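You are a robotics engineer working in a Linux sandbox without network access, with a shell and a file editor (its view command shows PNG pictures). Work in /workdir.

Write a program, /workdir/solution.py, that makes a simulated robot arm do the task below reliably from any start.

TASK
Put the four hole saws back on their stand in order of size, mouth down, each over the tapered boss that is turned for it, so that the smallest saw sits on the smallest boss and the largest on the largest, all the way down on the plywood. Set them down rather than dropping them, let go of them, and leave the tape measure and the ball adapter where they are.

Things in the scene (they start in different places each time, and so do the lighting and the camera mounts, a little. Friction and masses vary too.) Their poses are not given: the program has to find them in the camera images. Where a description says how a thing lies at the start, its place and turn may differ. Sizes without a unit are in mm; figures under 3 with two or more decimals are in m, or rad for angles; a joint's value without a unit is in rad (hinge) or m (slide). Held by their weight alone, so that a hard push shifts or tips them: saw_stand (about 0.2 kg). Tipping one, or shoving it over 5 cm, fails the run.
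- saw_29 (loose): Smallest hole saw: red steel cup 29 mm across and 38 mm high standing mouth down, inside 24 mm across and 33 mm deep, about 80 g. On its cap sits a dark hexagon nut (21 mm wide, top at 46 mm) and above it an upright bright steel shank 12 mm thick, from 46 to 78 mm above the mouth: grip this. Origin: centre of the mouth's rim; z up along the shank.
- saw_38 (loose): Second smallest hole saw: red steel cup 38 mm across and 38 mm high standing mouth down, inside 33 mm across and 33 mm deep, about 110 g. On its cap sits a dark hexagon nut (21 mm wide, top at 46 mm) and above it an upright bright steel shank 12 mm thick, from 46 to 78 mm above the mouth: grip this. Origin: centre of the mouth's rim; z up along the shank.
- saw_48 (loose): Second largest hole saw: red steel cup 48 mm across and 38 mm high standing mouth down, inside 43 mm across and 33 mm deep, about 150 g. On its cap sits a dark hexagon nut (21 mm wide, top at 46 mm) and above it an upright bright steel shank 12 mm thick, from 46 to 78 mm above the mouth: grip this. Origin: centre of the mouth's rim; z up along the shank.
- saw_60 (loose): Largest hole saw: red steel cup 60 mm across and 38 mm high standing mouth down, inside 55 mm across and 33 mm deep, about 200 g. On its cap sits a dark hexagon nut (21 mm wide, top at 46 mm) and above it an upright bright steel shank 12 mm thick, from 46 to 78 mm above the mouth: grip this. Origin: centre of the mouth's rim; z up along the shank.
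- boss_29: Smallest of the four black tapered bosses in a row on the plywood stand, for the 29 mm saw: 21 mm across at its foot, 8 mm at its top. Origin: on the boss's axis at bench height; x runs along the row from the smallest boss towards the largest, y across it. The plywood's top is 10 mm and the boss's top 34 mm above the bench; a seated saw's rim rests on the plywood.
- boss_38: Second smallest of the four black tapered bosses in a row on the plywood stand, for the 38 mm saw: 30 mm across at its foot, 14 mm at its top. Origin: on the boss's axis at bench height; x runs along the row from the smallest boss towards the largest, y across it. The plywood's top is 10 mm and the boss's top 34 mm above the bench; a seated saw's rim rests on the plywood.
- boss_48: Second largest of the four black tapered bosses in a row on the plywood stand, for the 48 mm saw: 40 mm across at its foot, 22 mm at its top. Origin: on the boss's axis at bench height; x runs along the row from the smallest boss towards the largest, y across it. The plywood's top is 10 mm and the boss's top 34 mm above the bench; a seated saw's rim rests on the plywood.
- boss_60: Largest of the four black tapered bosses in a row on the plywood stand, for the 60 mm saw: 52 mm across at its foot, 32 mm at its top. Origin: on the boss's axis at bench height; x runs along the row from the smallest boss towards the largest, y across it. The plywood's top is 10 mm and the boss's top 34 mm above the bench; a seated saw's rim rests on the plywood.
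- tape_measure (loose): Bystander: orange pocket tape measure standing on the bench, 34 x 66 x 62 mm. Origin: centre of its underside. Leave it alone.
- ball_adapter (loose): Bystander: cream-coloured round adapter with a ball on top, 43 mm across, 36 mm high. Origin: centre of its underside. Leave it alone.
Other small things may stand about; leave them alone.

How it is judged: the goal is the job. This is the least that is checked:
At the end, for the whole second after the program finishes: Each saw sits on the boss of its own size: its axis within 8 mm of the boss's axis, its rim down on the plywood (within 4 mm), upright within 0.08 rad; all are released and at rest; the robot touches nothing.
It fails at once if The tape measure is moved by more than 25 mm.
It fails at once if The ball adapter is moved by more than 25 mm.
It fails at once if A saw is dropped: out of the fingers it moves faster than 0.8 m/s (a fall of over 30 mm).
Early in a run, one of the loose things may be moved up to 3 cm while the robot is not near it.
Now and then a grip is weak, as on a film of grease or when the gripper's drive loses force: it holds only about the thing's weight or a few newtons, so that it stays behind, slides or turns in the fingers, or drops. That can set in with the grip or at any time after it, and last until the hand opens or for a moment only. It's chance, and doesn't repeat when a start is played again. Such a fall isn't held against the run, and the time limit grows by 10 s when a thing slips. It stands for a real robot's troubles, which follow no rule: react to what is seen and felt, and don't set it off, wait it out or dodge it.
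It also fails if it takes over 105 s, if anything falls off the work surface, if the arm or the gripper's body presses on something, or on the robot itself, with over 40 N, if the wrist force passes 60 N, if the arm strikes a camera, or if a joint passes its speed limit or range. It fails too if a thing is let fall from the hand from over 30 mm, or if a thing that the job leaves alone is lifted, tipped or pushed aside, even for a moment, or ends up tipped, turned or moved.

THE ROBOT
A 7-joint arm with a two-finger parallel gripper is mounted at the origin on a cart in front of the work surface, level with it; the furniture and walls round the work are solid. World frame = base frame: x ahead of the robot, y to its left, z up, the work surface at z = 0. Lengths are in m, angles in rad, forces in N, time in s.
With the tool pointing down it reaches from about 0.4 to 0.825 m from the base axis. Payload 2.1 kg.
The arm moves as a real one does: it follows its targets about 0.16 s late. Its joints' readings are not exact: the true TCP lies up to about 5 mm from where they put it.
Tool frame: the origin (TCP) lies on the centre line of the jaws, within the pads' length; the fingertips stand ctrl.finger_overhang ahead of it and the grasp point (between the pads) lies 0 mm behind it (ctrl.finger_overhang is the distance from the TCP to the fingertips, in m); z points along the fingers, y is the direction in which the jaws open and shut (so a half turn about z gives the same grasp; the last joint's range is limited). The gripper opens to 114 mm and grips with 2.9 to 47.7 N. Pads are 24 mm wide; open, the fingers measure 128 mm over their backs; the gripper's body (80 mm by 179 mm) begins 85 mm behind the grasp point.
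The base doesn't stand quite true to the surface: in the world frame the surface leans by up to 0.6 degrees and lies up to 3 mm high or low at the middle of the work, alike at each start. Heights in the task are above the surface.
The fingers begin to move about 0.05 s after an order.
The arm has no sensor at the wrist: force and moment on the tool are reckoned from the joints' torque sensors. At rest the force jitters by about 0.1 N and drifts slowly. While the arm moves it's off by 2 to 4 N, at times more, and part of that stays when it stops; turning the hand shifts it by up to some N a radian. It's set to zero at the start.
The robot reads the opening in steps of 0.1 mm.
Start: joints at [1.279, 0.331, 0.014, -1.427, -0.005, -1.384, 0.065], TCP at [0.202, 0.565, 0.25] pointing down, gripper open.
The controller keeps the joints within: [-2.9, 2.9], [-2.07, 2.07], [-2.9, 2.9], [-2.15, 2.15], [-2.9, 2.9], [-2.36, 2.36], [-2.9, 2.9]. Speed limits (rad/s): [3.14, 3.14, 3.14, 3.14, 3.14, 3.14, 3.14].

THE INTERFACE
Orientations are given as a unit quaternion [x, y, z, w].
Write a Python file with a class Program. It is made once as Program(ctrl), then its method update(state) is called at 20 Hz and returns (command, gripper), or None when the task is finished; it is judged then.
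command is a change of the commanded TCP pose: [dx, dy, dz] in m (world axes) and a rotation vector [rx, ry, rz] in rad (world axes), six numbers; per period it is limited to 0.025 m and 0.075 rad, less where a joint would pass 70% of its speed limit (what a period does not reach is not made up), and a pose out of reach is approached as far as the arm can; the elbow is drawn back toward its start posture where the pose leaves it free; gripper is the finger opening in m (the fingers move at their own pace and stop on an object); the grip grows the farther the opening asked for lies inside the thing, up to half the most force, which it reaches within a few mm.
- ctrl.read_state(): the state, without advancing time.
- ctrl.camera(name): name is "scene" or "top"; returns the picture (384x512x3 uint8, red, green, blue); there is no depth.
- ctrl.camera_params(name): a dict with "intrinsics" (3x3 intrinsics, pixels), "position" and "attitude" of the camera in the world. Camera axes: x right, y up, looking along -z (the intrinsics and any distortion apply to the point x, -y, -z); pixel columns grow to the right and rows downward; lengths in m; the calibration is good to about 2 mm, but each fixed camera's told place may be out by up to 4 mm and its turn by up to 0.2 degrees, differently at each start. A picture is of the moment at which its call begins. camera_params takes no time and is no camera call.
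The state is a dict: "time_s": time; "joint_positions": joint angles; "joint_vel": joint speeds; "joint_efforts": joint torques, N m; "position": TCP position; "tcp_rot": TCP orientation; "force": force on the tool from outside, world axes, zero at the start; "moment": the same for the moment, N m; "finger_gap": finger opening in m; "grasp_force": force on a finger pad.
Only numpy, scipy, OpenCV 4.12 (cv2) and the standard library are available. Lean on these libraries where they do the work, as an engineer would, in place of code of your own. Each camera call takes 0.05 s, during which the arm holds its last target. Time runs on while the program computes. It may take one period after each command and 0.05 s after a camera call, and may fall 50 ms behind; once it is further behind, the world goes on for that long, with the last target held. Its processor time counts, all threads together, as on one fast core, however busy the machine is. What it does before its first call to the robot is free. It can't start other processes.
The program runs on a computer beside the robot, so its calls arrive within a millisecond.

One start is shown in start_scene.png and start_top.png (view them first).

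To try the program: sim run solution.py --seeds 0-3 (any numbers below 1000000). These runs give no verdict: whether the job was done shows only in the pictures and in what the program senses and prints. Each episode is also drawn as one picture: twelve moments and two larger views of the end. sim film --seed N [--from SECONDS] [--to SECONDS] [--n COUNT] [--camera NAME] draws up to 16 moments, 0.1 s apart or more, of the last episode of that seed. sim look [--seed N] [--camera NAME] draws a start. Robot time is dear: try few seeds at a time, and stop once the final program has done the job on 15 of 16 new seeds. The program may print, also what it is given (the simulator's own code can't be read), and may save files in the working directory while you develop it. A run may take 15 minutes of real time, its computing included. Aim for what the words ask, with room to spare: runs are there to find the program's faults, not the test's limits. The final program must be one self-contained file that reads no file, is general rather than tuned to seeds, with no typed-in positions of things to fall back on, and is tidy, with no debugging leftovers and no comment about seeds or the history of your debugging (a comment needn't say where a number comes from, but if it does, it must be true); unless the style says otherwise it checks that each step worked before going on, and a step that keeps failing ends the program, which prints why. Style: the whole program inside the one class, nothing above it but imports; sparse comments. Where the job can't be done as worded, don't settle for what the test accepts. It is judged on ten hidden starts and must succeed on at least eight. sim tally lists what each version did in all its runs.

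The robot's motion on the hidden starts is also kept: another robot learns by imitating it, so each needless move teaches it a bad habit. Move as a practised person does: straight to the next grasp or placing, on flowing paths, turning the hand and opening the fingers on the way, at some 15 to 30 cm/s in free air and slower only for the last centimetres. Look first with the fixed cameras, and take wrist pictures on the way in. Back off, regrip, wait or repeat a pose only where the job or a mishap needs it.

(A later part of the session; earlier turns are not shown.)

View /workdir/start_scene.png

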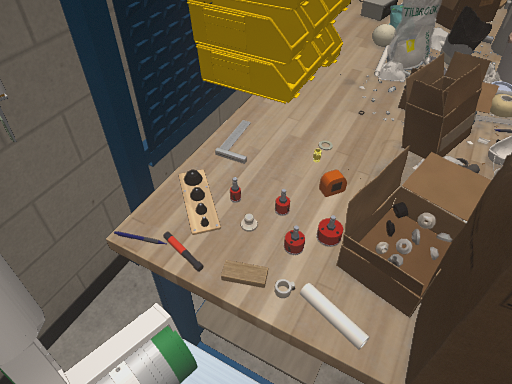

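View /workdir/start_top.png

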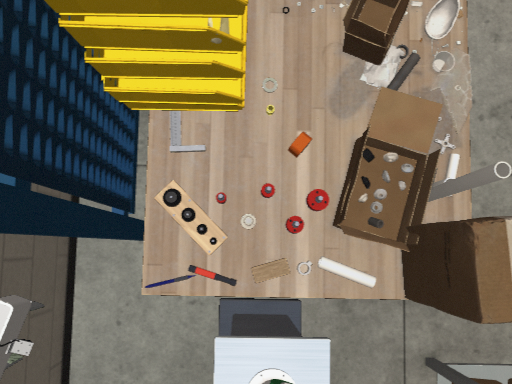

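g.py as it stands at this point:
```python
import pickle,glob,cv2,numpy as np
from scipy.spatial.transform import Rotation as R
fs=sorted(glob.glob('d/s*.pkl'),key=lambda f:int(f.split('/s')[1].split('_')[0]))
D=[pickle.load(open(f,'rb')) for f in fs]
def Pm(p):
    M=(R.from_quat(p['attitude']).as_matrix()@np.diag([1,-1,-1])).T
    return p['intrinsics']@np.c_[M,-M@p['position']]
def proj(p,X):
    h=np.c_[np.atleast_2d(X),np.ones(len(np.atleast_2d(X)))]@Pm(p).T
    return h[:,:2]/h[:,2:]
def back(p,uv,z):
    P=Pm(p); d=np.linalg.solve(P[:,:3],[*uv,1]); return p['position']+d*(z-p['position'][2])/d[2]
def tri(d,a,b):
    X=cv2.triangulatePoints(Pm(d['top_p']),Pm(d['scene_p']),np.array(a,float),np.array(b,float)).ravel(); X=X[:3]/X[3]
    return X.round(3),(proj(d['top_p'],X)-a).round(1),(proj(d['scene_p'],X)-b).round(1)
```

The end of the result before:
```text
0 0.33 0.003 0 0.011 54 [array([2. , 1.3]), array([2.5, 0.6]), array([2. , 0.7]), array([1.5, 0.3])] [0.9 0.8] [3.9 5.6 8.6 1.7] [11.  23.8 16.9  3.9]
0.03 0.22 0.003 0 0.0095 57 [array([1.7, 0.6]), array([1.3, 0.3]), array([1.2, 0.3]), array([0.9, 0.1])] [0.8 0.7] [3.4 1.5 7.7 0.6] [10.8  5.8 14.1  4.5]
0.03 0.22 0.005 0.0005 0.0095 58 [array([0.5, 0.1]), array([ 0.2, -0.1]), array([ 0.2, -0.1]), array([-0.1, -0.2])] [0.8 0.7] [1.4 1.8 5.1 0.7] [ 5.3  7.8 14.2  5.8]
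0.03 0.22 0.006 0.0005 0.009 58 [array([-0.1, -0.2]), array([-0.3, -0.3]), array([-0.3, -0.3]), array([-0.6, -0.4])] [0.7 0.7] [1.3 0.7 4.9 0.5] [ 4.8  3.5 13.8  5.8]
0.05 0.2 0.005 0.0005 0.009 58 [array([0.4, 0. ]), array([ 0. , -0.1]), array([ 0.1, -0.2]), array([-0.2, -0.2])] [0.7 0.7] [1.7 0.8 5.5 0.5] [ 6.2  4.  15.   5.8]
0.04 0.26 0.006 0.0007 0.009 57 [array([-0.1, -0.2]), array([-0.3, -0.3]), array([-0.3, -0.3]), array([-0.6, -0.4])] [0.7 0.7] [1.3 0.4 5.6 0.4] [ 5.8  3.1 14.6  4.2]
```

```bash
cd /workdir; cat > solution.py <<'E'
from collections import deque
from types import SimpleNamespace

import cv2
import numpy as np
from scipy.optimize import least_squares
from scipy.spatial.transform import Rotation


class Program:
    """Seats four hole saws on their bosses. Hand poses are [x, y, z, yaw, tilt]:
    the jaw axis is level at the yaw, and the hand leans about it by the tilt."""

    NAMES = ("saw_29", "saw_38", "saw_48", "saw_60")
    CUP = (0.0145, 0.019, 0.024, 0.030)
    BOSS = ((0.0105, 0.004), (0.015, 0.007), (0.020, 0.011), (0.026, 0.016))
    PLY, GRIP, SAW_TOP = 0.010, 0.066, 0.078
    OPEN, SHUT = 0.040, 0.0
    HOVER = 0.046
    SPEED, TURN, MARGIN = 0.19, 0.75, 0.022
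    TRIES = 4
    UP = np.array([0.0, 0.0, 1.0])
    DOWNWARD = np.array([[0.0, 1, 0], [1, 0, 0], [0, 0, -1]])
    RING = np.array([(np.cos(a), np.sin(a)) for a in np.arange(24) * np.pi / 12])
    # Keep-out blocks of the fixed furniture: a corner, a heading, the extent from that corner.
    FURNITURE = (
        ((0.405, 0.358, -0.1), 0.0, (0.06, 0.07, 1.5)),  # post
        ((0.45, 0.378, -0.1), 0.0, (1.0, 0.05, 1.5)),  # panel
        ((0.725, 0.095, 0.195), 0.0, (0.7, 0.3, 1.0)),  # hanging bins
        ((0.399, -0.365, 0.0), -0.285, (0.27, 0.23, 0.21)),  # open carton
        ((0.2, -0.8, 0.0), 0.0, (0.27, 0.44, 0.6)),  # tall carton
    )
    # Spheres (x, y, z, radius) round the hand in the tool frame; the last is the wrist.
    HAND = np.array(
        [(0, y, z, 0.026) for y in np.linspace(-0.068, 0.068, 5) for z in (-0.105, -0.148)]
        + [(0, y, z, 0.012) for y in (-0.02, 0.02) for z in (0.0, -0.03)]
        + [(-0.042, 0, -0.1, 0.021), (0, 0, -0.2, 0.028), (0, 0, -0.26, 0.028), (0, 0, -0.329, 0.035)]
    )

    class Mishap(Exception):
        pass

    def __init__(self, ctrl):
        cv2.setNumThreads(1)
        self.ctrl = ctrl
        self.state = ctrl.read_state()
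        self.cameras = {name: ctrl.camera_params(name) for name in ("top", "scene")}
        self.sent = self.state["position"].copy()
        self.sent_turn = Rotation.from_quat(self.state["tcp_rot"])
        jaw = self.sent_turn.apply([0, 1, 0])
        self.anchor = np.r_[self.sent, np.arctan2(jaw[1], jaw[0]), 0.0]
        self.strokes = []
        self.trail = deque(maxlen=7)
        self.bias = np.zeros(3)
        self.calm_force = np.zeros(3)
        self.opening = self.OPEN
        self.saws, self.axes, self.bosses = {}, {}, {}
        self.tape = np.empty((0, 4))
        self.seated = set()
        self.held = None
        self.hang = self.GRIP
        # Where the cameras see the hand less where the joints put it (x, y), then the
        # held saw's offset along the pads and its slide down them.
        self.error = np.zeros(4)
        self.doubt = np.diag([0.004, 0.004, 0.0, 0.0]) ** 2
        self.job = self.run()

    def update(self, state):
        self.state = state
        try:
            next(self.job)
        except StopIteration:
            return None
        return self.command(), self.opening

    # ---------------------------------------------------------------- the job

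    def run(self):
        failures = [0] * 4
        try:
            self.first_look()
        except self.Mishap as why:
            print("stopped:", why)
            return
        while True:
            todo = [k for k in (3, 2, 1, 0) if k not in self.seated]
            try:
                if not todo:
                    yield from self.finish()
                    print("all four saws are seated")
                    return
                k = todo[0]
                yield from self.transfer(k)
            except self.Mishap as why:
                print(f"{self.now:.1f} s, {self.NAMES[k]}: {why}")
                failures[k] += 1
                if failures[k] >= self.TRIES:
                    print("stopped: this step keeps failing")
                    return
                try:
                    yield from self.recover()
                except self.Mishap as why:
                    print("stopped:", why)
                    return

    def transfer(self, k):
        pick, place = self.choose_hold(k)
        yield from self.reach(k, pick)
        yield from self.grasp(k)
        yield from self.carry(k, place)
        yield from self.set_down(k)
        yield from self.release(k)

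    def grip_point(self, k):
        return self.saws[k] + self.GRIP * self.axes[k] - [*self.error[:2], 0]

    def reach(self, k, attitude):
        self.opening = self.OPEN
        self.strokes += self.route(np.r_[self.grip_point(k), attitude])[0]
        for distance, camera in ((0.17, "top"), (0.06, "scene")):
            while self.remaining(2) > distance:
                yield from self.tick()
            if self.track_saw(k, [self.look(camera)]):
                self.retarget(self.grip_point(k)[:2])
            yield from self.tick()
        while self.remaining(3) > 0.003:
            yield from self.tick()

    def grasp(self, k):
        self.opening = self.SHUT
        deadline = self.now + 1.0
        while self.state["grasp_force"] < 12 and self.now < deadline:
            yield
        gap = self.state["finger_gap"]
        if not 0.009 < gap < 0.026:
            raise self.Mishap("the fingers missed the shank")
        self.held = k
        tcp, pad = self.state["position"], self.pad_direction()
        self.hang = tcp[2] - self.saws[k][2]
        self.error[2:] = 0
        self.doubt[2:], self.doubt[:, 2:] = 0, 0
        self.doubt[2, 2] = 0.01**2
        self.learn(np.r_[pad, 1, 0][None], [pad @ (self.saws[k] - tcp)[:2]], 0.0012)
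        views = [self.look("scene"), self.look("top")]
        self.sight_load(views[0])
        self.refresh(views, k)

    def seat_point(self, k, yaw):
        offset = self.error[:2] + self.error[2] * np.array([-np.sin(yaw), np.cos(yaw)])
        return self.bosses[k][:2] - offset

    def carry(self, k, attitude):
        goal = np.r_[self.seat_point(k, attitude[0]), self.HOVER + self.hang, attitude]
        self.strokes += self.route(goal, k)[0]
        self.doubt += np.diag([0.001, 0.001, 0.0005, 0.002]) ** 2
        while self.remaining(3) > 0.012:
            yield from self.tick()

    def set_down(self, k):
        for _ in range(self.TRIES):
            self.sight_load(self.look("scene"))
            self.retarget(self.seat_point(k, self.goal[3]))
            seat = self.PLY + self.hang + max(self.error[3], -0.002)
            self.move_z(seat + 0.005, 0.6)
            self.move_z(seat - 0.005, 0.7, delay=0.45)
            while self.remaining(3) > 0.001 or self.busy:
                yield from self.tick(np.inf)
                if self.state["force"][2] - self.calm_force[2] > 4:
                    self.halt()
                    break
            self.dbg("down", (self.state["position"][2] - seat) * 1e3, self.state["force"] - self.calm_force)
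            if self.state["position"][2] < seat + 0.005 or self.sits(k, [self.look("scene")]):
                return
            self.move_z(self.HOVER + self.hang, 0.5)
            self.doubt += np.diag([0.002, 0.002, 0.005, 0.005]) ** 2
            while self.remaining(3) > 0.003:
                yield from self.tick(np.inf)
        raise self.Mishap("it does not go down over its boss")

    def release(self, k):
        self.opening = self.OPEN
        self.held = None
        self.saws[k], self.axes[k] = self.bosses[k] + self.PLY * self.UP, self.UP
        self.seated.add(k)
        yield
        self.refresh([self.look("top")])
        while self.state["finger_gap"] < 0.022:
            yield
        if not self.sits(k, [self.look("scene")]):
            raise self.Mishap("it does not look seated")

    def finish(self):
        self.move_z(self.goal[2] + 0.07, 0.6)
        while self.remaining(3) > 0.005:
            yield from self.tick()

    def recover(self):
        raise self.Mishap("no recovery")
        yield

    def dbg(self, *a):
        print(f"{self.now:.2f}", *[np.round(x, 1) if not isinstance(x, str) else x for x in a])

    # ---------------------------------------------------------------- motion

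    @property
    def now(self):
        return self.state["time_s"]

    @property
    def goal(self):
        return self.anchor + sum(stroke[2] for stroke in self.strokes)

    @property
    def busy(self):
        return any(start + span > self.now for start, span, _, _ in self.strokes)

    def remaining(self, dims):
        if not any(start + span + 1.0 > self.now for start, span, _, _ in self.strokes):
            return 0.0
        return np.linalg.norm((self.goal[:3] - self.state["position"])[:dims])

    def tick(self, limit=12.0):
        yield
        if self.held is not None and self.state["finger_gap"] < 0.007:
            raise self.Mishap("it slipped out of the fingers")
        push = self.state["force"] - self.calm_force
        if np.linalg.norm(push) > limit:
            raise self.Mishap("the hand bumped into something")
        self.calm_force += 0.1 * push

    @staticmethod
    def sweep(strokes, times):
        """Displacement at the given times by overlapping strokes (start, span, step, bow)."""
        total = np.zeros((len(times), 5))
        for start, span, step, bow in strokes:
            s = (1 - np.cos(np.pi * np.clip((times - start) / span, 0, 1)))[:, None] / 2
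            total += s * step + 4 * s * (1 - s) * bow
        return total

    def move_z(self, z, span, delay=0.0):
        self.strokes.append((self.now + delay, span, np.array([0, 0, z - self.goal[2], 0, 0]), 0.0))

    def retarget(self, xy):
        step = np.r_[xy - self.goal[:2], 0, 0, 0]
        self.strokes.append((self.now, 0.25 + np.linalg.norm(step) / self.SPEED, step, 0.0))

    def halt(self):
        attitude = (self.anchor + self.sweep(self.strokes, np.array([self.now]))[0])[3:]
        self.anchor, self.strokes = np.r_[self.state["position"], attitude], []

    def frames(self, poses):
        return Rotation.from_euler("ZX", poses[..., 3:]).as_matrix() @ self.DOWNWARD

    def pad_direction(self):
        jaw = Rotation.from_quat(self.state["tcp_rot"]).apply([0, 1, 0])
        return np.array([-jaw[1], jaw[0]])

    def command(self):
        self.state = self.ctrl.read_state()
        target = self.anchor + self.sweep(self.strokes, np.array([self.now + 0.05]))[0]
        self.trail.append((target[:3], self.sent.copy()))
        if len(self.trail) == self.trail.maxlen:
            # An axis that has been at rest shows how far the arm settles from its orders.
            still = np.ptp([wish for wish, _ in self.trail], axis=0) < 0.002
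            self.bias += 0.3 * still * (self.state["position"] - self.trail[-4][1] - self.bias)
        step = target[:3] - self.bias - self.sent
        turn = (Rotation.from_matrix(self.frames(target)) * self.sent_turn.inv()).as_rotvec()
        step *= 0.024 / max(np.linalg.norm(step), 0.024)
        turn *= 0.072 / max(np.linalg.norm(turn), 0.072)
        self.sent += step
        self.sent_turn = Rotation.from_rotvec(turn) * self.sent_turn
        return np.r_[step, turn]

    # ---------------------------------------------------------------- planning

    def posts(self, without=None):
        """The loose things as upright cylinders (x, y, radius, top)."""
        rows = list(self.tape)
        for k, base in self.saws.items():
            if k != without:
                cup, tip = base + 0.025 * self.axes[k], base + 0.07 * self.axes[k]
                rows += [(*cup[:2], self.CUP[k], cup[2] + 0.015), (*tip[:2], 0.008, tip[2] + 0.008)]
        return np.array(rows)

    def arm_spheres(self, poses):
        frames = self.frames(poses)
        hand = poses[:, None, :3] + self.HAND[:, :3] @ frames.transpose(0, 2, 1)
        wrist = hand[:, -1]
        heading = np.arctan2(wrist[:, 1], wrist[:, 0]) + 0.05
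        forearm = np.c_[0.87 * np.cos(heading), 0.87 * np.sin(heading), np.full(len(poses), -0.5)]
        side = np.cross(forearm, frames[:, :, 2])
        side /= np.linalg.norm(side, axis=1, keepdims=True)
        # The wrist's motor stands out on the left of the forearm.
        motor = np.array([(0.04, 0, 0.036), (0.072, 0, 0.038), (0.08, -0.028, 0.022), (0.036, -0.18, 0.042)])
        arm = wrist[:, None] + motor[:, :1] * side[:, None] + motor[:, 1:2] * forearm[:, None]
        return np.concatenate([hand, arm], axis=1), np.r_[self.HAND[:, 3], motor[:, 2]]

    def clearance(self, poses):
        centres, radii = self.arm_spheres(poses)
        gaps = []
        for corner, heading, size in self.FURNITURE:
            half = np.array(size) / 2
            out = abs((centres - corner) @ Rotation.from_euler("z", heading).as_matrix() - half) - half
            gaps.append(np.linalg.norm(np.maximum(out, 0), axis=2) + np.minimum(out.max(axis=2), 0) - radii)
        return np.min(gaps, axis=(0, 2))

    def elbow_room(self, poses, k):
        centres, radii = self.arm_spheres(poses)
        posts = self.posts(k)
        beside = np.linalg.norm(centres[:, :, None, :2] - posts[:, :2], axis=3) - posts[:, 2]
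        return (np.maximum(beside, centres[:, :, None, 2] - posts[:, 3]) - radii[:, None]).min(axis=(1, 2))

    def crowding(self, gap, margin):
        return (np.maximum(margin - gap, 0) / 0.006) ** 2

    def pose_cost(self, point, attitudes, k):
        poses = np.c_[np.tile(point, (len(attitudes), 1)), attitudes]
        gap = np.minimum(self.clearance(poses), self.clearance(poses + [0, 0, 0.07, 0, 0]))
        last_joint = np.arctan2(point[1], point[0]) - attitudes[:, 0] - np.pi / 2
        return (self.crowding(gap, self.MARGIN) + self.crowding(self.elbow_room(poses, k), 0.012)
                + 1e3 * (abs(last_joint) > 2.6))

    def choose_hold(self, k):
        """Attitudes for picking and placing: clear of everything, with the least turning."""
        here = self.goal
        yaws = here[3] + np.arange(-28, 29) * 0.2
        yaws = yaws[(yaws > -4.4) & (yaws < 1.4)]
        options = []
        for tilt in (0, 0.12, -0.12, 0.24, -0.24, 0.36, -0.36):
            if options and min(options)[0] < 3 * abs(tilt):
                break
            attitudes = np.c_[yaws, np.full(len(yaws), tilt)]
            pick = self.pose_cost(self.grip_point(k), attitudes, k) + 0.5 * abs(yaws - here[3])
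            place = self.pose_cost(self.bosses[k] + (self.PLY + self.GRIP) * self.UP, attitudes, k)
            cost = pick[:, None] + place + 0.6 * abs(yaws[:, None] - yaws) + 3 * abs(tilt)
            i, j = np.unravel_index(cost.argmin(), cost.shape)
            options.append((cost[i, j], tuple(attitudes[i]), tuple(attitudes[j])))
        self.dbg("hold", min(options)[0], np.degrees(min(options)[1:]).ravel())
        return min(options)[1:]

    def route(self, goal, load=None):
        """Rise, cross and descend in one blended move, bowed towards the base round furniture."""
        self.state = self.ctrl.read_state()
        here = self.goal
        step = goal - here
        middle = (here + goal)[:2] / 2
        inward = np.r_[-middle / np.linalg.norm(middle), 0, 0, 0]
        if load is None:
            radius, below, floor = 0.035, 0.014, self.SAW_TOP + 0.012
        else:
            radius, below, floor = self.CUP[load], self.hang, 0.055
        posts = self.posts(load)
        options = []
        for bow in np.arange(0, 0.17, 0.02):
            s = np.linspace(0, 1, 25)[:, None]
            track = (here + s * step + 4 * s * (1 - s) * bow * inward)[:, :2]
            near = np.linalg.norm(track[:, None] - posts[:, :2], axis=2).min(axis=0) < posts[:, 2] + radius + 0.02
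            height = max(goal[2], below + max([floor, *(posts[near, 3] + 0.018)]))
            length = np.linalg.norm(np.diff(track, axis=0), axis=1).sum()
            cross = max(0.35 + 0.8 * length / self.SPEED, length / self.SPEED, np.linalg.norm(step[3:]) / self.TURN)
            rise, sink = height - here[2], height - goal[2]
            up, down = 0.3 + abs(rise) / 0.25, 0.35 + sink / 0.16
            start = self.now + (up - 0.22 if rise > 0.005 else 0)
            strokes = [
                (self.now, up if rise > 0 else cross, np.array([0, 0, rise, 0, 0]), 0.0),
                (start, cross, step * [1, 1, 0, 1, 1], bow * inward),
                (start + cross - 0.22, down, np.array([0, 0, -sink, 0, 0]), 0.0),
            ]
            gaps = self.clearance(here + self.sweep(strokes, np.linspace(start, start + cross, 30)))
            wanted = min(self.MARGIN, gaps[0] - 0.003, gaps[-1] - 0.003)
            options.append((strokes, self.crowding(gaps.min(), wanted) + 10 * bow, gaps.min(), bow, height))
            if gaps.min() >= wanted:
                break
        best = min(options, key=lambda option: option[1])
        self.dbg("route gap/bow/height", np.array(best[2:]) * 1e3)
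        return best

    # ---------------------------------------------------------------- vision

    def look(self, name):
        self.state = self.ctrl.read_state()
        r, g, b = cv2.split(self.ctrl.camera(name).astype(np.float32))
        total = r + g + b + 10
        red = np.clip(((r - g - 1.7 * np.maximum(g - b, 0)) / total - 0.03) / 0.19, 0, 1)
        bright = cv2.max(cv2.max(r, g), b)
        around = cv2.morphologyEx(bright, cv2.MORPH_CLOSE, np.ones((27, 27), np.uint8))
        black = np.clip((0.82 - bright / (around + 1)) / 0.42, 0, 1) * (1 - red)
        orange = (r - b > 0.42 * total) & (g < 0.62 * r) & (red < 0.5) & (r > 90)
        frame = Rotation.from_quat(self.state["tcp_rot"]).as_matrix()
        tcp = self.state["position"].copy()
        half = self.state["finger_gap"] / 2 + 0.009
        blocks = (((-0.014, 0.014), (-half, half), (-0.085, 0.012)), ((-0.025, 0.025), (-0.092, 0.092), (-0.17, -0.083)))
        hand = [np.stack(np.meshgrid(*block), -1).reshape(-1, 3) @ frame.T + tcp + [*self.error[:2], 0] for block in blocks]
        return SimpleNamespace(name=name, red=red, black=black, orange=orange, hand=hand, tcp=tcp,
                               pad=self.pad_direction(), **self.optics(name))

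    def optics(self, name):
        camera = self.cameras[name]
        turn = (Rotation.from_quat(camera["attitude"]).as_matrix() * [1, -1, -1]).T
        return {"matrix": camera["intrinsics"] @ turn, "eye": camera["position"]}

    @staticmethod
    def project(view, points):
        h = (points - view.eye) @ view.matrix.T
        return h[..., :2] / h[..., 2:]

    @staticmethod
    def unproject(view, pixels, z):
        rays = np.insert(np.asarray(pixels, float), 2, 1, axis=-1) @ np.linalg.inv(view.matrix).T
        return view.eye + rays * (z - view.eye[2]) / rays[..., 2:]

    def outside(self, view, solid, pixels):
        """Signed distance of the pixels from the outline of a convex solid."""
        return (pixels @ self.RING.T - (self.project(view, solid) @ self.RING.T).max(axis=0)).max(axis=1)

    def lathe(self, *rings):
        return np.vstack([np.c_[self.RING * radius, np.full(len(self.RING), z)] for radius, z in rings])

    def saw_shape(self, k):
        """The red part of the cup, then the nut and the shank, which hide some of it."""
        r = self.CUP[k] - 0.0005
        return [self.lathe((r, 0.005), (r, 0.038)), self.lathe((0.009, 0.038), (0.009, 0.046)),
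                self.lathe((0.0055, 0.046), (0.0055, self.SAW_TOP))]

    def boss_shape(self, k):
        return [self.lathe((self.BOSS[k][0], self.PLY), (self.BOSS[k][1], 0.034))]

    def render(self, view, shape, base, pixels):
        body, *hiders = (np.clip(0.5 - self.outside(view, part + base, pixels) / 1.3, 0, 1) for part in shape)
        for hider in hiders:
            body *= 1 - hider
        return body

    def window(self, view, solid, pad):
        outline = self.project(view, solid)
        size = np.array(view.red.shape[::-1])
        lo = np.clip(outline.min(axis=0) - pad, 0, size - 1).astype(int)
        hi = np.clip(outline.max(axis=0) + pad + 2, lo + 1, size).astype(int)
        return lo, hi, np.stack(np.meshgrid(np.arange(lo[0], hi[0]), np.arange(lo[1], hi[1])), -1).reshape(-1, 2)

    def blockers(self, view, without):
        return view.hand + [part + base for k, base in self.saws.items() if k not in (without, self.held)
                            for part in self.saw_shape(k)]

    def fit(self, view, image, shape, base, blockers):
        """Slides the shape's outline onto the image; returns its place and the share that mismatches."""
        pixels = self.window(view, shape[0] + base, 4)[2]
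        pixels = pixels[self.outside(view, shape[0] + base, pixels) < 3]
        whole = self.render(view, shape, base, pixels).sum()
        for solid in blockers:
            pixels = pixels[self.outside(view, solid, pixels) > 1]
        if self.render(view, shape, base, pixels).sum() <= 0.4 * whole:
            return base, 1.0
        seen = image[pixels[:, 1], pixels[:, 0]]
        found = least_squares(lambda mm: self.render(view, shape, base + [*mm / 1e3, 0], pixels) - seen,
                              np.zeros(2), loss="soft_l1", f_scale=0.3, ftol=3e-3, xtol=1e-2, max_nfev=12)
        mismatch = np.maximum(abs(found.fun) - 0.3, 0).sum() / max((found.fun + seen).sum(), 1)
        return base + [*found.x / 1e3, 0], mismatch

    def search(self, view, image, shape, base, reach, blockers, count=1):
        """Like fit, but starts from the best template matches within reach pixels."""
        lo, hi, pixels = self.window(view, shape[0] + base, 2)
        template = self.render(view, shape, base, pixels).reshape(hi[1] - lo[1], -1).astype(np.float32)
        first, last = np.maximum(lo - reach, 0), hi + reach
        misfit = cv2.matchTemplate(image[first[1]:last[1], first[0]:last[0]], template, cv2.TM_SQDIFF)
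        centre = shape[0].mean(axis=0)
        results = []
        for _ in range(count):
            spot = cv2.minMaxLoc(misfit)[2]
            cv2.circle(misfit, spot, 6, float(misfit.max()), -1)
            start = self.unproject(view, self.project(view, base + centre) + first + spot - lo, base[2] + centre[2])
            results.append(self.fit(view, image, shape, start - centre, blockers))
        return min(results, key=lambda result: result[1])

    def first_look(self):
        top, scene = self.look("top"), self.look("scene")
        middle = self.unproject(top, np.array(top.red.shape[::-1]) / 2, 0.0)
        for k in range(4):
            self.axes[k] = self.UP
            for found, image, shape in ((self.saws, top.red, self.saw_shape(k)), (self.bosses, top.black, self.boss_shape(k))):
                found[k], mismatch = self.search(top, image, shape, middle, 115, [], 3)
                self.dbg("first", k, found[k] * 1e3, mismatch * 100)
                if mismatch > 0.2:
                    raise self.Mishap(f"cannot find {self.NAMES[k]} or its boss")
        row = np.array([self.bosses[k] for k in range(4)])
        if np.linalg.svd(row - row.mean(axis=0))[1][1] > 0.005:
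            raise self.Mishap("the bosses found are not in a row")
        # The two cameras disagree by some mm: move each half way to the other.
        shifts = []
        for k in range(4):
            for base, image, shape in ((self.saws[k], scene.red, self.saw_shape(k)), (self.bosses[k], scene.black, self.boss_shape(k))):
                place, mismatch = self.search(scene, image, shape, base, 7, [])
                self.dbg("shift", k, (place - base) * 1e3, mismatch * 100)
                if mismatch < 0.15:
                    shifts.append(place - base)
        half = np.median(shifts, axis=0) / 2 if shifts else np.zeros(3)
        self.cameras["top"]["position"] = top.eye = top.eye + half
        self.cameras["scene"]["position"] = scene.eye - half
        for k in range(4):
            self.saws[k], self.bosses[k] = self.saws[k] + half, self.bosses[k] + half
        self.find_tape(top)

    def find_tape(self, top):
        outlines = cv2.findContours(top.orange.astype(np.uint8), cv2.RETR_EXTERNAL, cv2.CHAIN_APPROX_NONE)[0]
        outlines = [outline for outline in outlines if 220 < cv2.contourArea(outline) < 600]
        if outlines:
            edge = self.unproject(top, max(outlines, key=cv2.contourArea)[::3, 0], 0.05)
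            self.tape = np.c_[edge[:, :2], np.tile([0.003, 0.062], (len(edge), 1))]

    def track_saw(self, k, views):
        for view in views:
            place, mismatch = self.search(view, view.red, self.saw_shape(k), self.saws[k], 17, self.blockers(view, k))
            self.dbg("track", view.name, k, (place - self.saws[k])[:2] * 1e3, mismatch * 100)
            if mismatch < 0.14:
                self.saws[k] = place
                return True
        return False

    def refresh(self, views, boss=None):
        self.find_tape(views[-1])
        for k in set(self.saws) - self.seated - {self.held}:
            self.track_saw(k, views[::-1])
        if boss is not None:
            fits = [self.search(view, view.black, self.boss_shape(boss), self.bosses[boss], 6, self.blockers(view, None))
                    for view in views]
            self.dbg("boss", *[np.r_[(p - self.bosses[boss])[:2] * 1e3, m * 100] for p, m in fits])
            places = [place for place, mismatch in fits if mismatch < 0.1]
            if places:
                self.bosses[boss] = np.mean(places, axis=0)

    def sits(self, k, views):
        seat = self.bosses[k] + self.PLY * self.UP
        fits = [self.fit(view, view.red, self.saw_shape(k), seat, self.blockers(view, k)) for view in views]
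        self.dbg("sits", k, *[np.r_[(p - seat)[:2] * 1e3, m * 100] for p, m in fits])
        return all(mismatch < 0.2 and np.linalg.norm(place - seat) < 0.004 for place, mismatch in fits)

    def learn(self, model, measured, noise):
        gain = self.doubt @ model.T @ np.linalg.inv(model @ self.doubt @ model.T + noise**2 * np.eye(len(model)))
        self.error += gain @ (measured - model @ self.error)
        self.doubt -= gain @ model @ self.doubt

    def sight_load(self, view):
        """Measures the held saw against the joints' TCP and updates the hand's error."""
        k = self.held
        ray = view.tcp - self.hang * self.UP - view.eye
        model = np.c_[np.eye(2), view.pad, ray[:2] / ray[2]]
        expected = view.tcp + [*model @ self.error, -self.hang]
        place, mismatch = self.search(view, view.red, self.saw_shape(k), expected, 10, self.blockers(view, k))
        if mismatch > 0.18:
            self.dbg("load unseen", mismatch * 100)
            return
        surprise = (place - expected)[:2]
        if surprise @ np.linalg.solve(model @ self.doubt @ model.T + 1e-6 * np.eye(2), surprise) > 12:
            self.doubt += np.diag([0, 0, 0.008, 0.012]) ** 2
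        self.learn(model, (place - view.tcp)[:2], 0.0008)
        self.dbg("load", surprise * 1e3, mismatch * 100, "err", self.error * 1e3, "bias", self.bias * 1e3)
E
cat > off.py <<'E'
from g import *
import solution,time,sys,copy
st0=pickle.load(open('d/p2.pk','rb'))[0][0][0]
class C:
    def __init__(s,d): s.d=d
    def read_state(s): return st0
    def camera(s,n): return s.d[n]
    def camera_params(s,n): return copy.deepcopy(s.d[n+'_p'])
if __name__=='__main__':
  for i,d in enumerate(D):
    p=solution.Program(C(d));L=[];p.dbg=lambda *a:L.append(a)
    t=time.process_time();p.first_look();t=time.process_time()-t
    print(i,'t %.2f'%t,'first',np.round([a[3] for a in L if a[0]=='first']),'scene',np.round([a[3] for a in L if a[0]=='shift']),'tape',len(p.tape),p.tape[:,:2].mean(0).round(2))
    for k in (3,2,1,0):
        L.clear();t=time.process_time();a,b=p.choose_hold(k);t=time.process_time()-t
        g=np.r_[p.grip_point(k),a];p.route(g);p.anchor=g
        g=np.r_[p.bosses[k][:2],.112,b];p.route(g,k);g[2]=.076;p.anchor=g
        print('   ',k,p.saws[k][:2].round(3),p.bosses[k][:2].round(3),'%.2f'%L[0][1],L[0][2].round(),L[1][1].round(),L[2][1].round(),'t %.3f'%t)
        p.saws[k]=p.bosses[k]+[0,0,.01]
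E
OMP_NUM_THREADS=1 python3 off.py
```

```text
0 t 0.27 first [3. 1. 3. 1. 2. 1. 3. 1.] scene [7. 2. 6. 2. 5. 1. 3. 1.] tape 20 [ 0.68 -0.05]
    3 [0.656 0.083] [0.426 0.155] 0.10 [-31.   0. -31.   0.] [ 22.  80. 110.] [ 22.   0. 121.] t 0.007
    2 [0.442 0.011] [0.492 0.16 ] 0.00 [-31.   0. -31.   0.] [ 99.   0. 120.] [ 93.   0. 134.] t 0.006
    1 [ 0.533 -0.109] [0.547 0.164] 1.18 [-42. -21. -42. -21.] [ 29.   0. 120.] [ 27.   0. 162.] t 0.039
    0 [ 0.51  -0.027] [0.592 0.168] 0.00 [-42.   0. -42.   0.] [ 27.   0. 120.] [ 57.   0. 172.] t 0.006
1 t 0.23 first [4. 4. 1. 2. 1. 1. 1. 1.] scene [7. 5. 5. 4. 3. 4. 3. 1.] tape 20 [ 0.67 -0.07]
    3 [ 0.574 -0.098] [0.557 0.277] 1.52 [ -42.   -7. -134.   -7.] [ 27.  20. 110.] [ 25.   0. 162.] t 0.025
    2 [0.634 0.098] [0.517 0.224] 0.10 [-123.    0. -123.    0.] [ 25.   0. 120.] [ 28.   0. 134.] t 0.004
    1 [ 0.436 -0.078] [0.483 0.18 ] 0.00 [-123.    0. -123.    0.] [ 34.   0. 120.] [ 34.   0. 134.] t 0.004
    0 [ 0.627 -0.006] [0.455 0.144] 0.30 [-88.   0. -88.   0.] [ 67.   0. 120.] [ 67.   0. 134.] t 0.004
2 t 0.19 first [4. 4. 2. 2. 1. 1. 1. 1.] scene [10.  9.  6.  8.  6.  3.  4.  1.] tape 18 [ 0.68 -0.06]
    3 [0.519 0.029] [0.44  0.205] 0.00 [-20.   0. -20.   0.] [ 38.  40. 110.] [ 52.   0. 121.] t 0.005
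    2 [ 0.447 -0.02 ] [0.498 0.236] 0.09 [-20.   0. -20.   0.] [ 52.   0. 120.] [ 20.   0. 172.] t 0.005
    1 [0.601 0.005] [0.546 0.263] 0.36 [-20.   7. -20.   7.] [ 20.   0. 120.] [ 39.   0. 134.] t 0.014
    0 [0.694 0.043] [0.586 0.285] 0.68 [-42.   7. -31.   7.] [ 22.  20. 120.] [ 21.  20. 134.] t 0.013
3 t 0.21 first [2. 3. 2. 2. 2. 2. 1. 1.] scene [5. 8. 4. 7. 4. 4. 3. 1.] tape 21 [ 0.68 -0.06]
    3 [ 0.451 -0.014] [0.455 0.166] 0.00 [-20.   0. -20.   0.] [ 30.   0. 110.] [ 73.   0. 121.] t 0.007
    2 [0.631 0.034] [0.492 0.221] 0.00 [-20.   0. -20.   0.] [ 59.   0. 120.] [ 35.   0. 134.] t 0.006
    1 [ 0.576 -0.088] [0.523 0.267] 1.26 [ -54.   -7. -111.   -7.] [ 29.   0. 120.] [ 22.   0. 172.] t 0.040
    0 [0.528 0.033] [0.549 0.305] 1.33 [-180.  -14. -180.  -14.] [ 22.   0. 120.] [ 35.   0. 172.] t 0.042
4 t 0.21 first [2. 2. 2. 1. 1. 1. 1. 1.] scene [5. 3. 5. 1. 4. 1. 3. 1.] tape 20 [ 0.68 -0.08]
    3 [0.63  0.006] [0.637 0.116] 0.30 [-54.   0. -54.   0.] [ 19.  40. 110.] [ 33.   0. 121.] t 0.006
    2 [ 0.465 -0.019] [0.599 0.17 ] 0.00 [-54.   0. -54.   0.] [ 33.   0. 120.] [ 60.   0. 162.] t 0.006
    1 [ 0.6   -0.089] [0.567 0.214] 0.00 [-54.   0. -54.   0.] [ 24.   0. 120.] [ 41.   0. 172.] t 0.005
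    0 [0.543 0.078] [0.54  0.252] 0.32 [-20.   0. -20.   0.] [ 60.   0. 120.] [ 21.   0. 172.] t 0.005
5 t 0.17 first [3. 2. 1. 1. 1. 1. 1. 1.] scene [6. 6. 5. 4. 4. 1. 3. 1.] tape 19 [ 0.68 -0.08]
    3 [0.647 0.118] [0.462 0.133] 0.30 [-54.   0. -54.   0.] [ 23.  80. 110.] [ 23.   0. 121.] t 0.005
    2 [ 0.555 -0.078] [0.502 0.185] 0.00 [-54.   0. -54.   0.] [ 22.   0. 120.] [ 40.   0. 172.] t 0.005
    1 [0.541 0.041] [0.536 0.228] 0.00 [-54.   0. -54.   0.] [ 69.   0. 120.] [ 38.   0. 172.] t 0.005
    0 [ 0.51  -0.125] [0.564 0.264] 3.73 [-191.   14.  -65.   14.] [ 18.   0. 120.] [ 18.   0. 172.] t 0.029
6 t 0.20 first [3. 2. 1. 1. 1. 1. 1. 1.] scene [6. 2. 5. 1. 4. 1. 4. 1.] tape 19 [ 0.68 -0.08]
    3 [ 0.542 -0.028] [0.501 0.115] 0.00 [-20.   0. -20.   0.] [ 23.  20. 110.] [ 71.   0. 121.] t 0.007
    2 [0.643 0.126] [0.485 0.179] 0.30 [-54.   0. -54.   0.] [ 22.   0. 120.] [ 22.   0. 134.] t 0.006
    1 [ 0.596 -0.094] [0.472 0.232] 0.10 [-42.   0. -42.   0.] [ 26.   0. 120.] [ 25.   0. 172.] t 0.006
    0 [0.427 0.042] [0.46  0.277] 0.93 [-20.  14. -20.  14.] [ 25.   0. 120.] [ 51.   0. 172.] t 0.028
7 t 0.25 first [1. 4. 5. 2. 3. 1. 2. 1.] scene [ 8.  3.  8.  2. 45.  1.  3.  1.] tape 0 [nan nan]
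    3 [ 0.535 -0.067] [0.624 0.147] 0.20 [-42.   0. -42.   0.] [ 36.  20. 110.] [ 25.   0. 162.] t 0.005
    2 [ 0.659 -0.142] [0.562 0.172] 0.78 [-42. -14. -42. -14.] [ 20.   0. 120.] [ 22.  20. 134.] t 0.023
    1 [0.706 0.065] [0.511 0.193] 0.72 [-42.  14. -42.  14.] [ 20.   0. 120.] [ 32.   0. 172.] t 0.022
    0 [ 0.508 -0.001] [0.469 0.21 ] 0.17 [-54.   0. -54.   0.] [ 82.   0. 120.] [ 46.   0. 172.] t 0.004
/workdir/off.py:13: RuntimeWarning: Mean of empty slice.
  print(i,'t %.2f'%t,'first',np.round([a[3] for a in L if a[0]=='first']),'scene',np.round([a[3] for a in L if a[0]=='shift']),'tape',len(p.tape),p.tape[:,:2].mean(0).round(2))
numpy/_core/_methods.py:136: RuntimeWarning: invalid value encountered in divide
  ret = um.true_divide(
Traceback (most recent call last):
  File "/workdir/off.py", line 12, in <module>
    t=time.process_time();p.first_look();t=time.process_time()-t
                          ~~~~~~~~~~~~^^
  File "/workdir/solution.py", line 488, in first_look
    raise self.Mishap("the bosses found are not in a row")
solution.Program.Mishap: the bosses found are not in a row
```

```bash
cd /workdir; cat > t.py <<'E'
from off import *
for i in (8,):
    p=solution.Program(C(D[i]))
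    try:p.first_look()
    except Exception as e:print(e)
ims=[]
for i in (7,8,10,14,15,1):
    p=solution.Program(C(D[i]));v=p.look('top');r,g,b=cv2.split(D[i]['top'].astype(float))
    uv=p.project(v,np.array([.68,-.07,.06])).astype(int);print(D[i]['top'][uv[1]-4:uv[1]+5:4,uv[0]-8:uv[0]+9:4].reshape(-1,3).tolist())
    ims.append(np.dstack([v.black,(r-b>.34*(r+g+b+10))&(g<.64*r)&(v.red<.5)&(r>90),v.red])*255)
cv2.imwrite('z.png',np.vstack([np.hstack(ims[:3]),np.hstack(ims[3:])]))
E
python3 t.py
```

View /workdir/z.png

```text
0.00 first 0 [635.4  28.2   0. ] 3.8
0.00 first 0 [334.9 224.8   0. ] 4.1
0.00 first 1 [ 465.8 -106.8    0. ] 1.8
0.00 first 1 [586.2 130.2   0. ] 3.2
0.00 first 2 [ 5.323e+02 -5.000e-01  0.000e+00] 1.7
0.00 first 2 [553.4 174.5   0. ] 1.4
0.00 first 3 [ 527.8 -112.3    0. ] 1.1
0.00 first 3 [513.6 227.3   0. ] 0.9
the bosses found are not in a row
[[157, 135, 116], [169, 95, 58], [179, 92, 46], [160, 81, 45], [148, 104, 77], [158, 138, 117], [179, 91, 46], [180, 91, 45], [180, 91, 47], [165, 137, 113], [164, 93, 56], [178, 91, 47], [180, 92, 49], [178, 90, 48], [162, 142, 123]]
[[164, 146, 116], [187, 169, 138], [191, 91, 35], [191, 93, 36], [179, 78, 25], [167, 147, 116], [180, 98, 50], [189, 91, 32], [191, 92, 36], [191, 93, 37], [157, 101, 71], [188, 91, 36], [190, 92, 37], [190, 92, 35], [152, 71, 33]]
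[[214, 101, 44], [214, 96, 40], [164, 72, 28], [212, 185, 145], [188, 162, 123], [215, 102, 42], [211, 101, 39], [214, 102, 42], [213, 187, 147], [189, 162, 123], [212, 102, 43], [214, 102, 43], [135, 109, 81], [212, 186, 147], [188, 162, 123]]
[[107, 59, 37], [190, 95, 47], [190, 94, 46], [190, 94, 45], [173, 152, 130], [121, 63, 38], [189, 95, 47], [191, 96, 49], [192, 97, 50], [171, 150, 128], [127, 67, 41], [166, 80, 41], [170, 82, 44], [167, 91, 52], [173, 153, 132]]
[[190, 96, 51], [188, 95, 49], [189, 95, 50], [191, 173, 154], [172, 151, 133], [190, 97, 51], [190, 97, 51], [195, 101, 52], [193, 174, 155], [172, 153, 132], [188, 96, 49], [188, 97, 51], [181, 120, 93], [190, 171, 154], [169, 150, 130]]
[[187, 151, 117], [205, 169, 135], [218, 98, 38], [206, 91, 32], [182, 81, 35], [189, 153, 119], [165, 130, 103], [219, 96, 40], [218, 97, 37], [219, 99, 41], [192, 157, 124], [185, 81, 29], [217, 97, 36], [218, 98, 38], [200, 92, 41]]
[ WARN:0@0.814] global loadsave.cpp:1063 imwrite_ Unsupported depth image for selected encoder is fallbacked to CV_8U.
```

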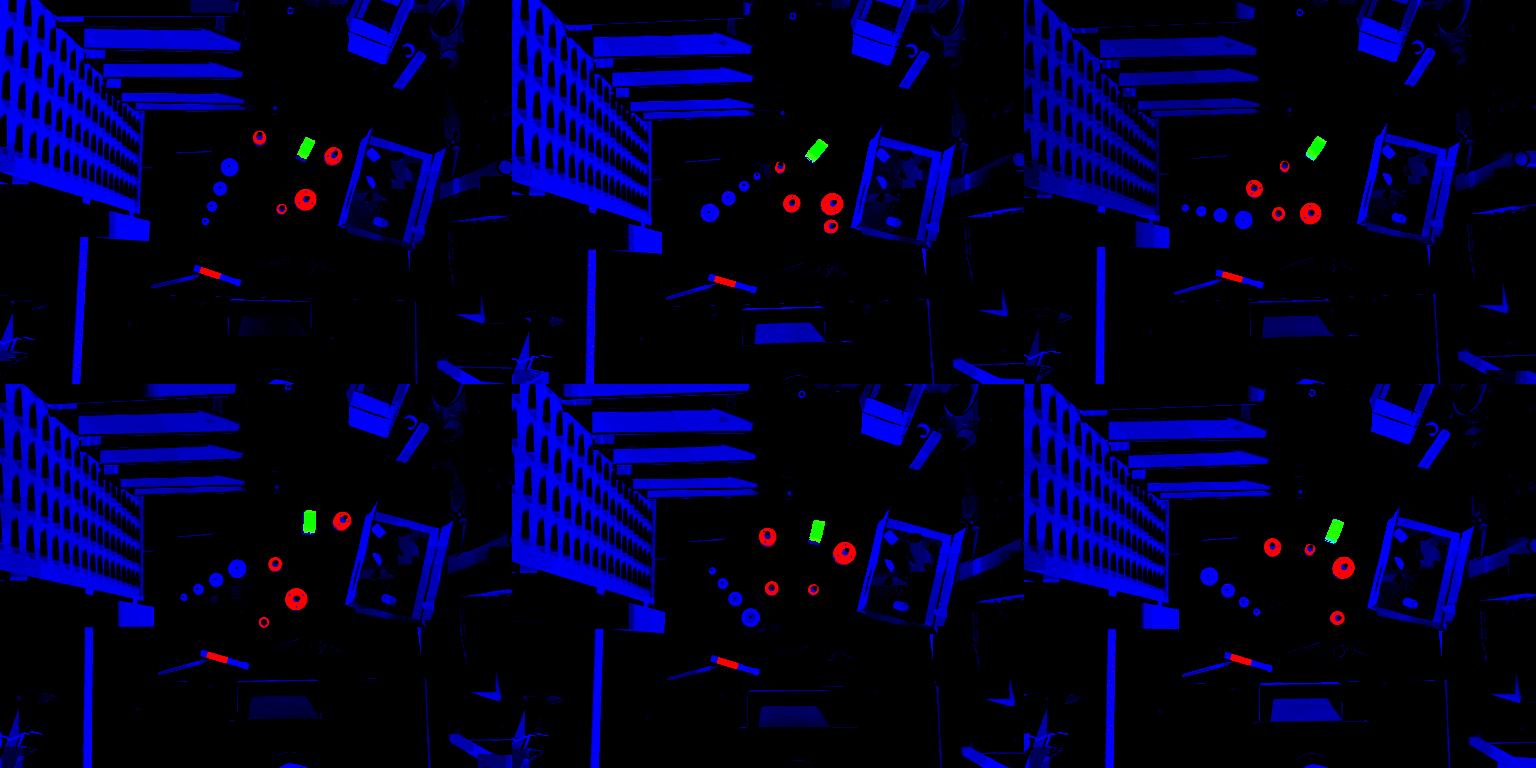

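```bash
cd /workdir; python3 - <<'E'
s=open('solution.py').read()
a=s.index("        for k in range(4):\n            self.axes[k] = self.UP"); b=s.index("        # The two cameras disagree")
s=s[:a]+'''        guess, reach = middle, 115
        for k in (3, 2, 1, 0):
            self.saws[k], saw_mismatch = self.search(top, top.red, self.saw_shape(k), middle, 115, [], 3)
            self.bosses[k], boss_mismatch = self.search(top, top.black, self.boss_shape(k), guess, reach, [], 2)
            self.axes[k] = self.UP
            self.dbg("first", k, self.saws[k] * 1e3, max(saw_mismatch, boss_mismatch) * 100, self.bosses[k] * 1e3)
            if max(saw_mismatch, boss_mismatch) > 0.2:
                raise self.Mishap(f"cannot find {self.NAMES[k]} or its boss")
            # Each smaller boss is sought further along the row.
            guess, reach = (self.bosses[k], 36) if k == 3 else (2 * self.bosses[k] - self.bosses[k + 1], 9)
'''+s[b:]
s=s.replace("(r - b > 0.42 * total) & (g < 0.62 * r)","(r - b > 0.34 * total) & (g < 0.64 * r)").replace("0.19, 0.75, 0.022","0.19, 0.75, 0.02")
s=s.replace('''                self.dbg("shift", k, (place - base) * 1e3, mismatch * 100)\n''','')
s=s.replace('''        self.cameras["top"]["position"] = top''','''        self.dbg("shift", half * 2e3, len(shifts))\n        self.cameras["top"]["position"] = top''')
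open('solution.py','w').write(s)
E
sed -i "s/,'scene',np.round(\[a\[3\] for a in L if a\[0\]=='shift'\])//" off.py; OMP_NUM_THREADS=1 python3 off.py | tail -45; sim run solution.py --seeds 1
```

```text
7 t 0.21 first [2. 3. 5. 4.] tape 0 [nan nan]
    3 [ 0.535 -0.067] [0.624 0.147] 0.20 [-42.   0. -42.   0.] [ 19.   0. 110.] [ 25.   0. 162.] t 0.005
    2 [ 0.659 -0.142] [0.562 0.172] 0.72 [-42. -14. -42. -14.] [ 20.   0. 120.] [ 22.  20. 134.] t 0.022
    1 [0.706 0.065] [0.511 0.193] 0.61 [-54.   7. -54.   7.] [ 18.   0. 120.] [ 18.   0. 172.] t 0.014
    0 [ 0.508 -0.001] [0.469 0.21 ] 0.07 [-54.   0. -54.   0.] [ 82.   0. 120.] [ 46.   0. 172.] t 0.004
8 t 0.18 first [1. 2. 3. 7.] tape 19 [ 0.67 -0.07]
    3 [ 0.53  -0.113] [0.515 0.227] 1.52 [-191.    0. -191.    0.] [ 19.   0. 110.] [ 31.   0. 162.] t 0.039
    2 [ 0.534 -0.001] [0.555 0.174] 0.00 [-191.    0. -191.    0.] [ 31.   0. 120.] [ 77.   0. 134.] t 0.006
    1 [ 0.468 -0.107] [0.588 0.13 ] 0.36 [-191.    7. -191.    7.] [ 24.   0. 120.] [ 24.   0. 134.] t 0.017
    0 [0.637 0.028] [0.615 0.093] 0.00 [-191.    0. -191.    0.] [ 23.   0. 120.] [ 20.   0. 134.] t 0.006
9 t 0.20 first [1. 1. 2. 2.] tape 21 [ 0.69 -0.05]
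    3 [ 0.5   -0.081] [0.509 0.268] 1.28 [ -42.   -7. -111.   -7.] [ 23.   0. 110.] [ 21.   0. 124.] t 0.036
    2 [0.636 0.041] [0.544 0.213] 0.00 [-111.    0. -111.    0.] [ 21.   0. 120.] [ 39.   0. 134.] t 0.005
    1 [0.432 0.004] [0.574 0.166] 0.00 [-111.    0. -111.    0.] [ 56.   0. 120.] [ 76.   0. 134.] t 0.005
    0 [0.562 0.007] [0.599 0.128] 0.00 [-111.    0. -111.    0.] [ 79.   0. 120.] [ 75.   0. 134.] t 0.005
10 t 0.17 first [2. 3. 2. 5.] tape 18 [ 0.67 -0.05]
    3 [ 0.495 -0.028] [0.483 0.159] 0.00 [-20.   0. -20.   0.] [ 20.   0. 110.] [ 63.   0. 162.] t 0.006
    2 [0.569 0.126] [0.499 0.223] 0.00 [-20.   0. -20.   0.] [ 66.   0. 120.] [ 32.   0. 172.] t 0.004
    1 [0.497 0.061] [0.511 0.277] 0.55 [-8.  7. -8.  7.] [ 32.   0. 120.] [ 18.   0. 172.] t 0.013
    0 [0.63 0.04] [0.522 0.321] 0.82 [ 3. 14.  3. 14.] [ 18.   0. 120.] [ 24.   0. 172.] t 0.025
11 t 0.20 first [2. 2. 2. 5.] tape 20 [ 0.67 -0.07]
    3 [0.71  0.021] [0.448 0.172] 0.72 [-20.  14. -20.  14.] [ 26.  80. 110.] [ 45.   0. 121.] t 0.030
    2 [0.44  0.055] [0.503 0.209] 0.00 [-20.   0. -20.   0.] [143.   0. 120.] [ 46.   0. 172.] t 0.006
    1 [ 0.537 -0.104] [0.549 0.239] 1.40 [-42. -14. -88. -14.] [ 23.   0. 120.] [ 32.   0. 172.] t 0.040
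    0 [0.518 0.04 ] [0.587 0.264] 0.46 [-77.   7. -77.   7.] [ 32.   0. 120.] [ 22.   0. 172.] t 0.016
12 t 0.22 first [3. 7. 2. 3.] tape 20 [ 0.68 -0.06]
    3 [ 0.685 -0.14 ] [0.492 0.125] 0.63 [-42.  -7. -42.  -7.] [ 18.  40. 110.] [ 31.   0. 162.] t 0.018
    2 [ 0.624 -0.137] [0.495 0.191] 1.29 [-42. -14. -42. -14.] [ 16.   0. 120.] [ 29.   0. 172.] t 0.040
    1 [ 0.453 -0.071] [0.498 0.246] 0.84 [-42.  -7. -88.  -7.] [ 22.   0. 120.] [ 24.   0. 172.] t 0.027
    0 [ 0.609 -0.002] [0.5   0.292] 1.22 [-31.  14. -31.  14.] [ 24.   0. 120.] [ 27.   0. 172.] t 0.038
13 t 0.20 first [2. 2. 3. 3.] tape 18 [ 0.68 -0.06]
    3 [ 0.549 -0.107] [0.444 0.24 ] 1.41 [-42. -14. -88. -14.] [ 24.  20. 110.] [ 19.   0. 121.] t 0.034
    2 [ 0.433 -0.07 ] [0.503 0.21 ] 0.20 [-111.    0. -111.    0.] [ 19.   0. 120.] [ 31.   0. 134.] t 0.005
    1 [0.668 0.084] [0.552 0.184] 0.13 [-100.    0. -100.    0.] [ 19.   0. 120.] [ 19.   0. 134.] t 0.005
    0 [0.672 0.016] [0.592 0.163] 0.11 [-88.   0. -88.   0.] [ 21.   0. 120.] [ 21.   0. 134.] t 0.005
14 t 0.17 first [1. 3. 2. 3.] tape 21 [ 0.69 -0.07]
    3 [ 0.482 -0.026] [0.571 0.133] 0.00 [-20.   0. -20.   0.] [ 23.   0. 110.] [ 58.   0. 124.] t 0.005
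    2 [ 0.696 -0.158] [0.541 0.192] 1.39 [-42. -14. -42. -14.] [ 16.   0. 120.] [ 27.  40. 172.] t 0.036
    1 [0.579 0.029] [0.515 0.242] 0.18 [-42.   0. -42.   0.] [ 27.   0. 120.] [ 17.   0. 172.] t 0.005
    0 [0.421 0.063] [0.494 0.282] 1.06 [-8. 14. -8. 14.] [ 17.   0. 120.] [ 49.   0. 172.] t 0.026
15 t 0.16 first [2. 3. 2. 5.] tape 20 [ 0.68 -0.05]
    3 [ 0.619 -0.13 ] [0.446 0.127] 0.73 [-20. -14. -20. -14.] [ 20.  40. 110.] [ 34.   0. 162.] t 0.019
    2 [0.666 0.08 ] [0.497 0.169] 0.18 [-31.   0. -31.   0.] [ 18.   0. 120.] [ 18.   0. 134.] t 0.005
    1 [0.524 0.069] [0.54  0.204] 0.00 [-31.   0. -31.   0.] [ 84.   0. 120.] [ 61.   0. 172.] t 0.005
    0 [ 0.52  -0.044] [0.575 0.233] 0.00 [-31.   0. -31.   0.] [ 51.   0. 120.] [ 42.   0. 172.] t 0.005
seed 1: ran (23.01 s, 0.06 s of it while the program computed)
  peaks (forces smoothed over 0.04 s; joint_speed as a share of its limit): {'wrist_N': 7.5, 'joint_speed': 0.22}
  printed:
    0.05 first 3 [654.   85.1   0. ] 3.2 [423.8 157.3   0. ]
    0.05 first 2 [439.7  12.8   0. ] 2.5 [489.6 162.4   0. ]
    0.05 first 1 [ 531.3 -106.7    0. ] 3.2 [544.7 166.7   0. ]
    0.05 first 0 [507.8 -24.9   0. ] 3.2 [589.9 169.8   0. ]
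    0.05 shift [ 4.1 -4.5  0. ] 8
    0.05 hold 0.1 [-31.   0. -31.   0.]
    0.16 route gap/bow/height [ 21.5  80.  110. ]
    2.81 track top 3 [-0.3  0.2] 3.2
    3.31 track scene 3 [ 0.3 -0.1] 3.3
    4.91 load [ 3.3 -0.9] 2.9 err [ 2.8 -1.5  1.   0. ] bias [ 2.5 -2.2  2.2]
    4.91 track top 0 [ -8.9 -18.6] 3.4
    4.91 track top 1 [-0.  0.] 3.2
    4.91 track top 2 [ 0. -0.] 2.5
    4.91 boss [0.4 0.4 1. ] [-0.1  0.1  5.9]
    4.96 route gap/bow/height [ 22.2   0.  120.6]
    6.66 load [1.5 2.1] 3.1 err [ 3.  -0.9  1.4 -1.6] bias [ 2.  -2.6  5.3]
    7.41 down 2.3 [-0.7 -0.7  4.2]
    7.46 track top 0 [ 0. -0.] 3.3
    7.46 track top 1 [-0.  0.] 3.2
    7.46 track top 2 [-0. -0.] 2.5
    7.61 sits 3 [1.1 1.5 3.4]
    7.61 hold 0.0 [-31.   0. -31.   0.]
    7.66 route gap/bow/height [ 99.2   0.  120. ]
    7.66 track top 2 [-0.  0.] 2.3
    8.61 track scene 2 [-0. -0.] 5.1
    9.81 load [0.4 0.7] 4.0 err [ 3.  -0.8  0.6  0. ] bias [ 3.  -2.7  3.5]
    9.81 track top 0 [31.  22.5] 57.0
    9.81 track scene 0 [-0.1  0. ] 6.8
    9.81 track top 1 [-0.  0.] 3.2
    9.81 boss [  4.1  -0.7 100. ] [ 0.  -0.   0.6]
    9.86 route gap/bow/height [ 92.4   0.  132.7]
    11.41 load [1.3 0.5] 4.6 err [ 3.4 -0.8  0.7 -0.9] bias [ 1.2 -3.   3.5]
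    12.31 down 1.2 [-1.   0.2  6.2]
    12.36 track top 0 [0.1 0. ] 3.4
    12.36 track top 1 [ 0. -0.] 3.1
    12.51 sits 2 [2.  0.8 4.3]
    12.51 hold 1.1 [-42.5 -13.8 -42.5 -13.8]
    12.56 route gap/bow/height [ 17.4   0.  120. ]
    13.61 track top 1 [-0.  0.] 3.1
    14.01 track scene 1 [-0.7 -0.5] 5.5
    15.31 load [0.1 0.7] 4.6 err [ 3.6 -0.2  0.2  0. ] bias [ 3.5 -1.7  3.1]
    15.31 track top 0 [46.8 45.1] 56.9
    15.31 track scene 0 [-0.1 -0. ] 6.5
    15.31 boss [-0.7 -0.5  3.5] [ 0.  -0.   0.8]
    15.36 route gap/bow/height [ 28.9   0.  161.6]
    17.71 load [1.3 1.5] 4.0 err [ 3.8  0.3  0.3 -1.2] bias [ 3.9 -1.8  4.6]
    18.56 down 1.9 [-0.1  0.6  5.6]
    18.61 track top 0 [ 0.1 -0. ] 3.4
    18.76 sits 1 [0.6 2.  3.4]
    18.76 hold 0.0 [-42.5   0.  -42.5   0. ]
    18.81 route gap/bow/height [ 46.4   0.  120. ]
    19.61 track top 0 [ 0.1 -0. ] 3.4
    20.06 track scene 0 [-0.1  0.1] 6.8
    21.26 load [0.5 0.4] 5.4 err [3.8 0.3 0.5 0. ] bias [ 3.  -2.1  3.4]
    21.26 boss [-1.3 -0.3  4.1] [ 0.  -0.   1.4]
    21.31 route gap/bow/height [ 56.5   0.  170.6]
    21.7 s, saw_29: it slipped out of the fingers
    stopped: no recovery
seed 1 drawn, picture: /workdir/pics/film_18_1.png
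1 run
/workdir/off.py:13: RuntimeWarning: Mean of empty slice.
  print(i,'t %.2f'%t,'first',np.round([a[3] for a in L if a[0]=='first']),'tape',len(p.tape),p.tape[:,:2].mean(0).round(2))
numpy/_core/_methods.py:136: RuntimeWarning: invalid value encountered in divide
  ret = um.true_divide(
```

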